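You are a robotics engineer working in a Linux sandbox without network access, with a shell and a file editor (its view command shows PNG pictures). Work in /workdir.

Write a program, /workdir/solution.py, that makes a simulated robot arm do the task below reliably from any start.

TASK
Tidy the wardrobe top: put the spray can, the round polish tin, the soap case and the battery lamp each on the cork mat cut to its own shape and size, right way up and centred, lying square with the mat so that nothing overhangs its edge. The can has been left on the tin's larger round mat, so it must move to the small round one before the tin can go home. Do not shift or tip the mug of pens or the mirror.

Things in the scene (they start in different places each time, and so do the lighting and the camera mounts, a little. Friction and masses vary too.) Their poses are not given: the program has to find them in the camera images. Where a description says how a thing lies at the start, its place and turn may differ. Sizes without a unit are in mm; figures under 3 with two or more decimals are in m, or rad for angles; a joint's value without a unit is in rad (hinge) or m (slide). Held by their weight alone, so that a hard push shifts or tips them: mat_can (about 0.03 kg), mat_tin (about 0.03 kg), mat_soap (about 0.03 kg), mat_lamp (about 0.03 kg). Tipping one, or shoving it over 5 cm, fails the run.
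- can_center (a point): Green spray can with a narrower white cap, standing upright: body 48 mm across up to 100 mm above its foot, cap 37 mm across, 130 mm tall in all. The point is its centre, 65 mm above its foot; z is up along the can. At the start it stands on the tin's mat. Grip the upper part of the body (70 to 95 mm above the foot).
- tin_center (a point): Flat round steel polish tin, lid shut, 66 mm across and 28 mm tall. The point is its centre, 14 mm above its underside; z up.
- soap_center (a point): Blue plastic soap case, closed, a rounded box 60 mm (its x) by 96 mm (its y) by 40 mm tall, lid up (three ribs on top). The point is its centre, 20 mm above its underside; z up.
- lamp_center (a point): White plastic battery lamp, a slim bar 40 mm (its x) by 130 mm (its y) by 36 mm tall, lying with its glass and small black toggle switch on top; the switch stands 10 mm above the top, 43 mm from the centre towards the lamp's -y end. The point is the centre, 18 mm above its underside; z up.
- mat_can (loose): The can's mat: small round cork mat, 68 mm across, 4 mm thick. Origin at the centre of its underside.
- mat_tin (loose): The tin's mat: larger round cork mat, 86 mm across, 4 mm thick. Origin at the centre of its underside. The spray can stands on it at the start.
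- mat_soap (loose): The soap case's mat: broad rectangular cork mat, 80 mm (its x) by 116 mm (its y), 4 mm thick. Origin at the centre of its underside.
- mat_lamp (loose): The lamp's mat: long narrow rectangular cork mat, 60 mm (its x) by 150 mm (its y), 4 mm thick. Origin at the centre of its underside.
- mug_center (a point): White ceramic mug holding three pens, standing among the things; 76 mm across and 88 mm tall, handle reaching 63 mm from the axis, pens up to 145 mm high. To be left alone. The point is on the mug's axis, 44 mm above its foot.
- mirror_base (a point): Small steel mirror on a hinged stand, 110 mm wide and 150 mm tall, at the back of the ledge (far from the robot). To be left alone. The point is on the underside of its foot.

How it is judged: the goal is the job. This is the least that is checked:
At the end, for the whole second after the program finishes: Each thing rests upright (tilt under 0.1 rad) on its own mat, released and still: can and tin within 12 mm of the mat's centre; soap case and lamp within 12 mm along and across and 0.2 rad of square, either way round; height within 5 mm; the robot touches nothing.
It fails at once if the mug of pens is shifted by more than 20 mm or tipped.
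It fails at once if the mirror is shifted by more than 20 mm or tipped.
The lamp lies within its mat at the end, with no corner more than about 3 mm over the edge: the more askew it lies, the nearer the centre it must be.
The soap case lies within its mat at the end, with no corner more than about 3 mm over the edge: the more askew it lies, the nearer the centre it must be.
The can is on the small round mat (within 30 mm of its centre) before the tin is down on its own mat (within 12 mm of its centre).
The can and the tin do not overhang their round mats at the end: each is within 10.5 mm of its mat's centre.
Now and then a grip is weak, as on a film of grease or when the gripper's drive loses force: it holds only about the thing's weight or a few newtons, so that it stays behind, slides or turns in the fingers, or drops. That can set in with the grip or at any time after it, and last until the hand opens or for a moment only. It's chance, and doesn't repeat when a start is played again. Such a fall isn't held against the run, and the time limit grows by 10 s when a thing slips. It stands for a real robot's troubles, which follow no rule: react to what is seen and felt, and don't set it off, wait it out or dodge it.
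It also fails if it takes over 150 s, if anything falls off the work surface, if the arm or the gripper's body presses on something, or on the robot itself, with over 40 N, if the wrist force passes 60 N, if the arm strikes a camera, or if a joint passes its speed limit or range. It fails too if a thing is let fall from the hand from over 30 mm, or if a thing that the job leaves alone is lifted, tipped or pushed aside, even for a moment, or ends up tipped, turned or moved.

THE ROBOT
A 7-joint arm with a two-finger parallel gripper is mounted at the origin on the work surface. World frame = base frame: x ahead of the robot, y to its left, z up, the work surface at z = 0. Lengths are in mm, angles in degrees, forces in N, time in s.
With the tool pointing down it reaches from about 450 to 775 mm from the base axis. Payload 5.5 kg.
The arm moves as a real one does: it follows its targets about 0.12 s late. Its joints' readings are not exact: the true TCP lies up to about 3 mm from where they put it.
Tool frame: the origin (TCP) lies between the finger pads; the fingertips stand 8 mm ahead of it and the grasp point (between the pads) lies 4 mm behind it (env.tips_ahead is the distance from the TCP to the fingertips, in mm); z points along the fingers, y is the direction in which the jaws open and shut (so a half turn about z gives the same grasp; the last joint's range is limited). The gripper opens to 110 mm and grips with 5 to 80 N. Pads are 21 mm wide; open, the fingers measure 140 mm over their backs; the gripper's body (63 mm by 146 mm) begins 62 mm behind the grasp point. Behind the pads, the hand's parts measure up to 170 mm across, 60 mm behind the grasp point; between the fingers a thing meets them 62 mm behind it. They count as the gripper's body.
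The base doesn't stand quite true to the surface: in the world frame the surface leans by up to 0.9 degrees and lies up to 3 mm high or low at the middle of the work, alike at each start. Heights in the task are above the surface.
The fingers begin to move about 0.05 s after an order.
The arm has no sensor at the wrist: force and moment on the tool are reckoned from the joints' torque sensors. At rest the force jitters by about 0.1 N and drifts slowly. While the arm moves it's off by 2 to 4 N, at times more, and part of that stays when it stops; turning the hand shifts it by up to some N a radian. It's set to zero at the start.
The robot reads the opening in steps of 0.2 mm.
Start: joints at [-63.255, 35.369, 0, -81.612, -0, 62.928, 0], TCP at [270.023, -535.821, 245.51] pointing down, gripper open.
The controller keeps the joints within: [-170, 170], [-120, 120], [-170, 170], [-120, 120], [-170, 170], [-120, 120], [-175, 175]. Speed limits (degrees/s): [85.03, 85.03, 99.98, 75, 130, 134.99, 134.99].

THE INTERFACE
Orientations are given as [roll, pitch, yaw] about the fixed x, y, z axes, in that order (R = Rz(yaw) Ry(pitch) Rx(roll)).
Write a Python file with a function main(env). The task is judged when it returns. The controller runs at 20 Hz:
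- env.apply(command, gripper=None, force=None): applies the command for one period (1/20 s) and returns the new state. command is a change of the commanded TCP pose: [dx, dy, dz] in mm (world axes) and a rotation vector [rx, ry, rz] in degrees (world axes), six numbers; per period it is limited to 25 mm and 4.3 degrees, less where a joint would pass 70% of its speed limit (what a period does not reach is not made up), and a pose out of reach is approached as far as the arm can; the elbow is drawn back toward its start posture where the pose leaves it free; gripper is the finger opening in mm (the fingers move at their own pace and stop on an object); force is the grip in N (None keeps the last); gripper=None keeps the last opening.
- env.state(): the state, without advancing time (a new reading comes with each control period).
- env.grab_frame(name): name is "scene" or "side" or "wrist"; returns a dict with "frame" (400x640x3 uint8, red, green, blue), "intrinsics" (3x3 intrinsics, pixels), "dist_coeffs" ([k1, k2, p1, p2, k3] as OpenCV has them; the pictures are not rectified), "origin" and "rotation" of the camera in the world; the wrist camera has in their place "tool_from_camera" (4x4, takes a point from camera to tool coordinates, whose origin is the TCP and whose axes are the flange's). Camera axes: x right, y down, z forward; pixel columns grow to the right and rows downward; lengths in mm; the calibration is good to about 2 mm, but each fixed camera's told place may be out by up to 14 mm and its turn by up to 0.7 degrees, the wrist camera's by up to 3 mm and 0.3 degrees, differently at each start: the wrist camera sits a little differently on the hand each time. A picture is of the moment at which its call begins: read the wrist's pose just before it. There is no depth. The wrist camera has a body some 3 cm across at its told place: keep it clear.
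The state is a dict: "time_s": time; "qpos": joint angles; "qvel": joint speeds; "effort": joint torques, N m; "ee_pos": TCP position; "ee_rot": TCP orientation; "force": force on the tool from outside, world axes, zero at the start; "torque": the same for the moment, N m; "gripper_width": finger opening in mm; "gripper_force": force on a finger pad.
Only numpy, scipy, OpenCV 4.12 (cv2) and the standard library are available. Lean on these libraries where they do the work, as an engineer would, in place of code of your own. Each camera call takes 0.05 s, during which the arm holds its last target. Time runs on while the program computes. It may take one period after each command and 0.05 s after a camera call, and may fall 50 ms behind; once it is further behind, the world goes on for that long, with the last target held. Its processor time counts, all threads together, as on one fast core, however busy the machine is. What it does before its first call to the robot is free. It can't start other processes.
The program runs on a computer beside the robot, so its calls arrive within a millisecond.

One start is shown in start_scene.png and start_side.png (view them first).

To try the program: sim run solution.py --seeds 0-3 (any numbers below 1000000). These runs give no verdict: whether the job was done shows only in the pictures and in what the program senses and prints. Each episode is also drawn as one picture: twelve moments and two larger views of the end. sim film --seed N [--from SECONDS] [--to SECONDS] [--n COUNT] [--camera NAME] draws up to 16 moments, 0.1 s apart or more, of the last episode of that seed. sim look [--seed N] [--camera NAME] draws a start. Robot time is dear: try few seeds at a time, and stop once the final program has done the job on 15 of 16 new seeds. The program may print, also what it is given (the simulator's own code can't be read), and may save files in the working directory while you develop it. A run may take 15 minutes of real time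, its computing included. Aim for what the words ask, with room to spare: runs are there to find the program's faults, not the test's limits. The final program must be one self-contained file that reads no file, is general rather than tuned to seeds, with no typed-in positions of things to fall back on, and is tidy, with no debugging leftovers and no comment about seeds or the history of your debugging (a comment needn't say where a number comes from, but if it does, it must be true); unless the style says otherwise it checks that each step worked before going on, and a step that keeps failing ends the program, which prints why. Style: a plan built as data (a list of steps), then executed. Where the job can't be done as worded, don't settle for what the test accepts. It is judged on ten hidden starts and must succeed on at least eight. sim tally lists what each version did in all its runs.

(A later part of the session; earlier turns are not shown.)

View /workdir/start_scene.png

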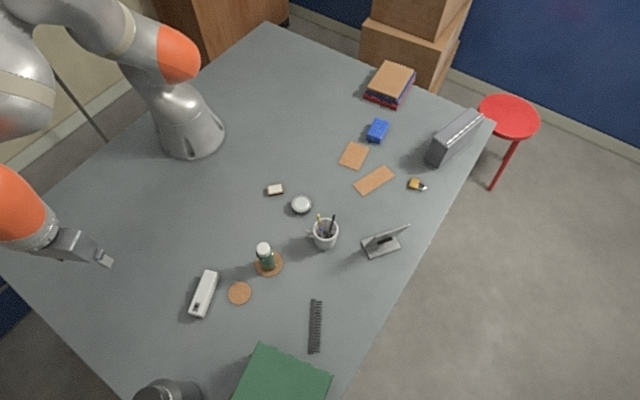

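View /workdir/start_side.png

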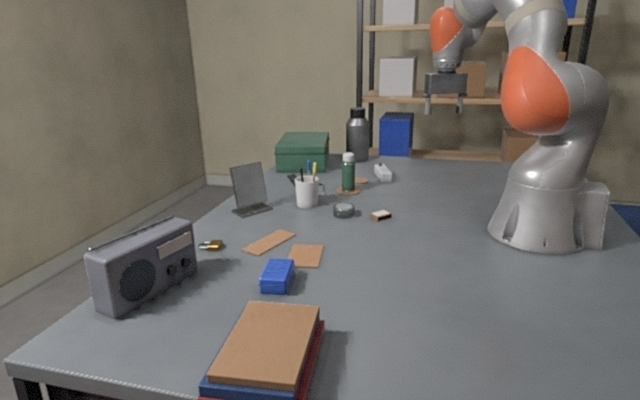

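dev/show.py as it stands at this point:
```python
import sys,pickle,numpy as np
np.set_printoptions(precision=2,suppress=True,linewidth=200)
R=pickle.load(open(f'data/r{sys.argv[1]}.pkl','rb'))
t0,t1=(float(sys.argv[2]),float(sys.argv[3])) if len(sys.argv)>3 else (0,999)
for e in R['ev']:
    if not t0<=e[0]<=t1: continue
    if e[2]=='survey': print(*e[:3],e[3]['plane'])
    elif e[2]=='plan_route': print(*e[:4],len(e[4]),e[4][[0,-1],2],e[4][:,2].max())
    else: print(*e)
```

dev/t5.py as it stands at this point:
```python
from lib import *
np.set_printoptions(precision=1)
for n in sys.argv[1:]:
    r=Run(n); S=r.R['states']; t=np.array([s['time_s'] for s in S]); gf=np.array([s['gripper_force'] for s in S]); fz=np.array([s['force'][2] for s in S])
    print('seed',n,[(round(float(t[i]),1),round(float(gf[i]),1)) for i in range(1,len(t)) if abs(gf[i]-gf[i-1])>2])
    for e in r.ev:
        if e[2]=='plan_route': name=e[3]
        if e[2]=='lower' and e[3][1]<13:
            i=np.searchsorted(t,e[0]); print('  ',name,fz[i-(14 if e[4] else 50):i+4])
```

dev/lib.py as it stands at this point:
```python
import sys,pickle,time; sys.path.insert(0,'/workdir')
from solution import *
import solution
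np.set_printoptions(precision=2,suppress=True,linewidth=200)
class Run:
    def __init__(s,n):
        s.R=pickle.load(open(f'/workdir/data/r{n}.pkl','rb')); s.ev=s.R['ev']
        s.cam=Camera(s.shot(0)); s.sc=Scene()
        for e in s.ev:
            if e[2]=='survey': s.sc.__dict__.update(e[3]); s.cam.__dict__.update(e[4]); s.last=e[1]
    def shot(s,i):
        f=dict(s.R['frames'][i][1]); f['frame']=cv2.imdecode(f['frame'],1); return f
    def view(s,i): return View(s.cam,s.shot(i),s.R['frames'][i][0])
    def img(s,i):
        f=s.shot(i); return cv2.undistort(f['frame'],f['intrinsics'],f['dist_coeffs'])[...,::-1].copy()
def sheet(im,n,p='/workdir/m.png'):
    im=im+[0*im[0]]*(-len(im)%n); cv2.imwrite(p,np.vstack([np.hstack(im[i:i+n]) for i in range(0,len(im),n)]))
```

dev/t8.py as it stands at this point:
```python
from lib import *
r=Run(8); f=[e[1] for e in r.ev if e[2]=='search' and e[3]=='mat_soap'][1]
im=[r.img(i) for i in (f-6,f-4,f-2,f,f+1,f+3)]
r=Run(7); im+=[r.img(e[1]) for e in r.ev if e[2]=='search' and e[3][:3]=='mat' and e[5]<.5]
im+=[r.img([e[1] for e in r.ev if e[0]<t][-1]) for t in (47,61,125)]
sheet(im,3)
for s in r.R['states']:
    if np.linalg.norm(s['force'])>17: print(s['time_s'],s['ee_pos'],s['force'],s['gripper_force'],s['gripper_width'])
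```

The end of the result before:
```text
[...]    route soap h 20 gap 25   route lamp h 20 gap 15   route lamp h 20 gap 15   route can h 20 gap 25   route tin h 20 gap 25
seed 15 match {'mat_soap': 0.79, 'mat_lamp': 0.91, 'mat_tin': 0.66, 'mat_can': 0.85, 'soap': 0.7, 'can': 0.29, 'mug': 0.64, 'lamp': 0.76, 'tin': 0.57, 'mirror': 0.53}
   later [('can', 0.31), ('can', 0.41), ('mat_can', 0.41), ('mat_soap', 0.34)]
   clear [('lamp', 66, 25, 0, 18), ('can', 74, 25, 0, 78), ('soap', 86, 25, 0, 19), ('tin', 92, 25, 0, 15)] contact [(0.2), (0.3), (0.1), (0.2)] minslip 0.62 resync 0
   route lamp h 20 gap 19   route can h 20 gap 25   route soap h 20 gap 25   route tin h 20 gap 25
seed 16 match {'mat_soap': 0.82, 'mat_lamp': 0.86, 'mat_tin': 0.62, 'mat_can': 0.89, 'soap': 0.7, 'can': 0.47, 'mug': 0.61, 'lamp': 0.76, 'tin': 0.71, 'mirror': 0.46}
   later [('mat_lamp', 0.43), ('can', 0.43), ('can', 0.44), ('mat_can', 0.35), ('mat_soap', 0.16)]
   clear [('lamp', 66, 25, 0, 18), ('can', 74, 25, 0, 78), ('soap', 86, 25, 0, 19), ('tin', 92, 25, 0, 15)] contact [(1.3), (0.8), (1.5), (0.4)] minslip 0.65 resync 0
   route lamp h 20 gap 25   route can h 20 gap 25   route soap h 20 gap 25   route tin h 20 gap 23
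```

```bash
cd /workdir; python3 dev/show.py 13 84 93; python3 dev/t5.py 14 | head -3; python3 dev/show.py 14 21 26; cat > dev/t8.py <<'E'
from lib import *
def ch(r,i):
    v=r.view(i); return [r.img(i),np.uint8(np.clip(cv2.merge([v.channels[BLUE],v.channels[GREEN],v.channels[CORK]])*170,0,255))]
r=Run(13); f=[e[1] for e in r.ev if e[2]=='search' and e[3]=='soap' and e[0]>86][0]
im=[r.img(f-3),r.img(f-1)]
r=Run(15); im+=ch(r,[e[1] for e in r.ev if e[2]=='search' and e[3]=='can'][1])
r=Run(16); f=[e[1] for e in r.ev if e[2]=='search' and e[3]=='mat_soap'][-1]; im+=ch(r,f)
sheet(im,2)
E
python3 dev/t8.py
```

View /workdir/m.png

```text
84.05 162 slip [0 0 0] 0.9 0.9
84.2 163 slip [0 0 0] 0.9 0.9
84.35 164 slip [0 0 0] 0.88 0.88
84.5 165 slip [0 0 0] 0.87 0.87
84.65 166 slip [0 0 0] 0.84 0.84
84.8 167 slip [0 0 0] 0.85 0.85
84.95 168 slip [0 0 0] 0.84 0.84
85.1 169 slip [0 0 0] 0.84 0.84
85.25 170 slip [0 0 0] 0.85 0.85
85.4 171 slip [0 0 0] 0.86 0.86
85.55 172 slip [0 0 0] 0.84 0.84
85.7 173 slip [0 0 0] 0.84 0.84
85.85 174 slip [0 0 0] 0.83 0.83
86.0 175 slip [0 0 0] 0.81 0.81
86.15 176 slip [  0  -2 -16] 0.3 0.18
86.2 177 slip [  9   8 -20] 0.19 0.16
87.9 177 move_fingers 110 109.142
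90.35 180 search soap [704.74 141.6    0.13] 0.97
90.35 180 refine soap [703.75 142.51   0.09] 120
91.4 181 search mat_soap [597.33 342.32   0.26] 0.93
91.4 181 refine mat_soap [597.3  342.29   0.31] 48
92.5 182 search soap [703.75 142.51   0.13] 0.98
92.5 182 refine soap [703.73 143.9    0.1 ] 41
92.55 182 move_fingers 110 110.11
seed 14 [(20.2, 6.0), (20.2, 34.9), (20.4, 20.2), (26.9, 0.0), (34.7, 4.5), (34.7, 34.9), (34.9, 4.6), (35.6, 0.0), (45.8, 5.0), (45.8, 34.9), (52.6, 0.0), (61.0, 5.2), (61.0, 34.9), (70.6, 0.0), (78.8, 35.0), (84.6, 0.0)]
   soap [-1.4 -1.4 -1.6 -1.7 -1.3 -1.3 -1.4 -1.3 -1.3 -1.4 -1.8 -0.7 -1.  -1.3 -1.  -1.  -1.1 -1.  -1.1 -1.  -1.1 -1.3 -1.9 -1.6 -1.8 -1.9 -1.7 -2.1 -1.9 -2.1 -1.8 -1.7 -1.8 -1.8  0.7  1.4  1.9  1.9  1.9
  1.8  1.6  2.1  1.8  1.7  2.   2.2  2.2  2.1  1.9  2.1  1.9  2.   0.1  0. ]
21.32 18 slip [0 0 0] 0.77 0.77
21.48 19 slip [0 0 0] 0.76 0.76
21.62 20 slip [0 0 0] 0.74 0.74
21.77 21 slip [0 0 0] 0.75 0.75
21.93 22 slip [0 0 0] 0.76 0.76
22.07 23 slip [0 0 0] 0.79 0.79
22.23 24 slip [0 0 0] 0.73 0.73
22.38 25 slip [0 0 0] 0.74 0.74
22.52 26 slip [0 0 0] 0.73 0.73
22.68 27 slip [0 0 0] 0.73 0.73
22.82 28 slip [0 0 0] 0.73 0.73
23.23 29 slip [0 0 0] 0.71 0.71
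23.38 30 slip [0 0 0] 0.7 0.7
23.52 31 slip [0 0 0] 0.69 0.69
```

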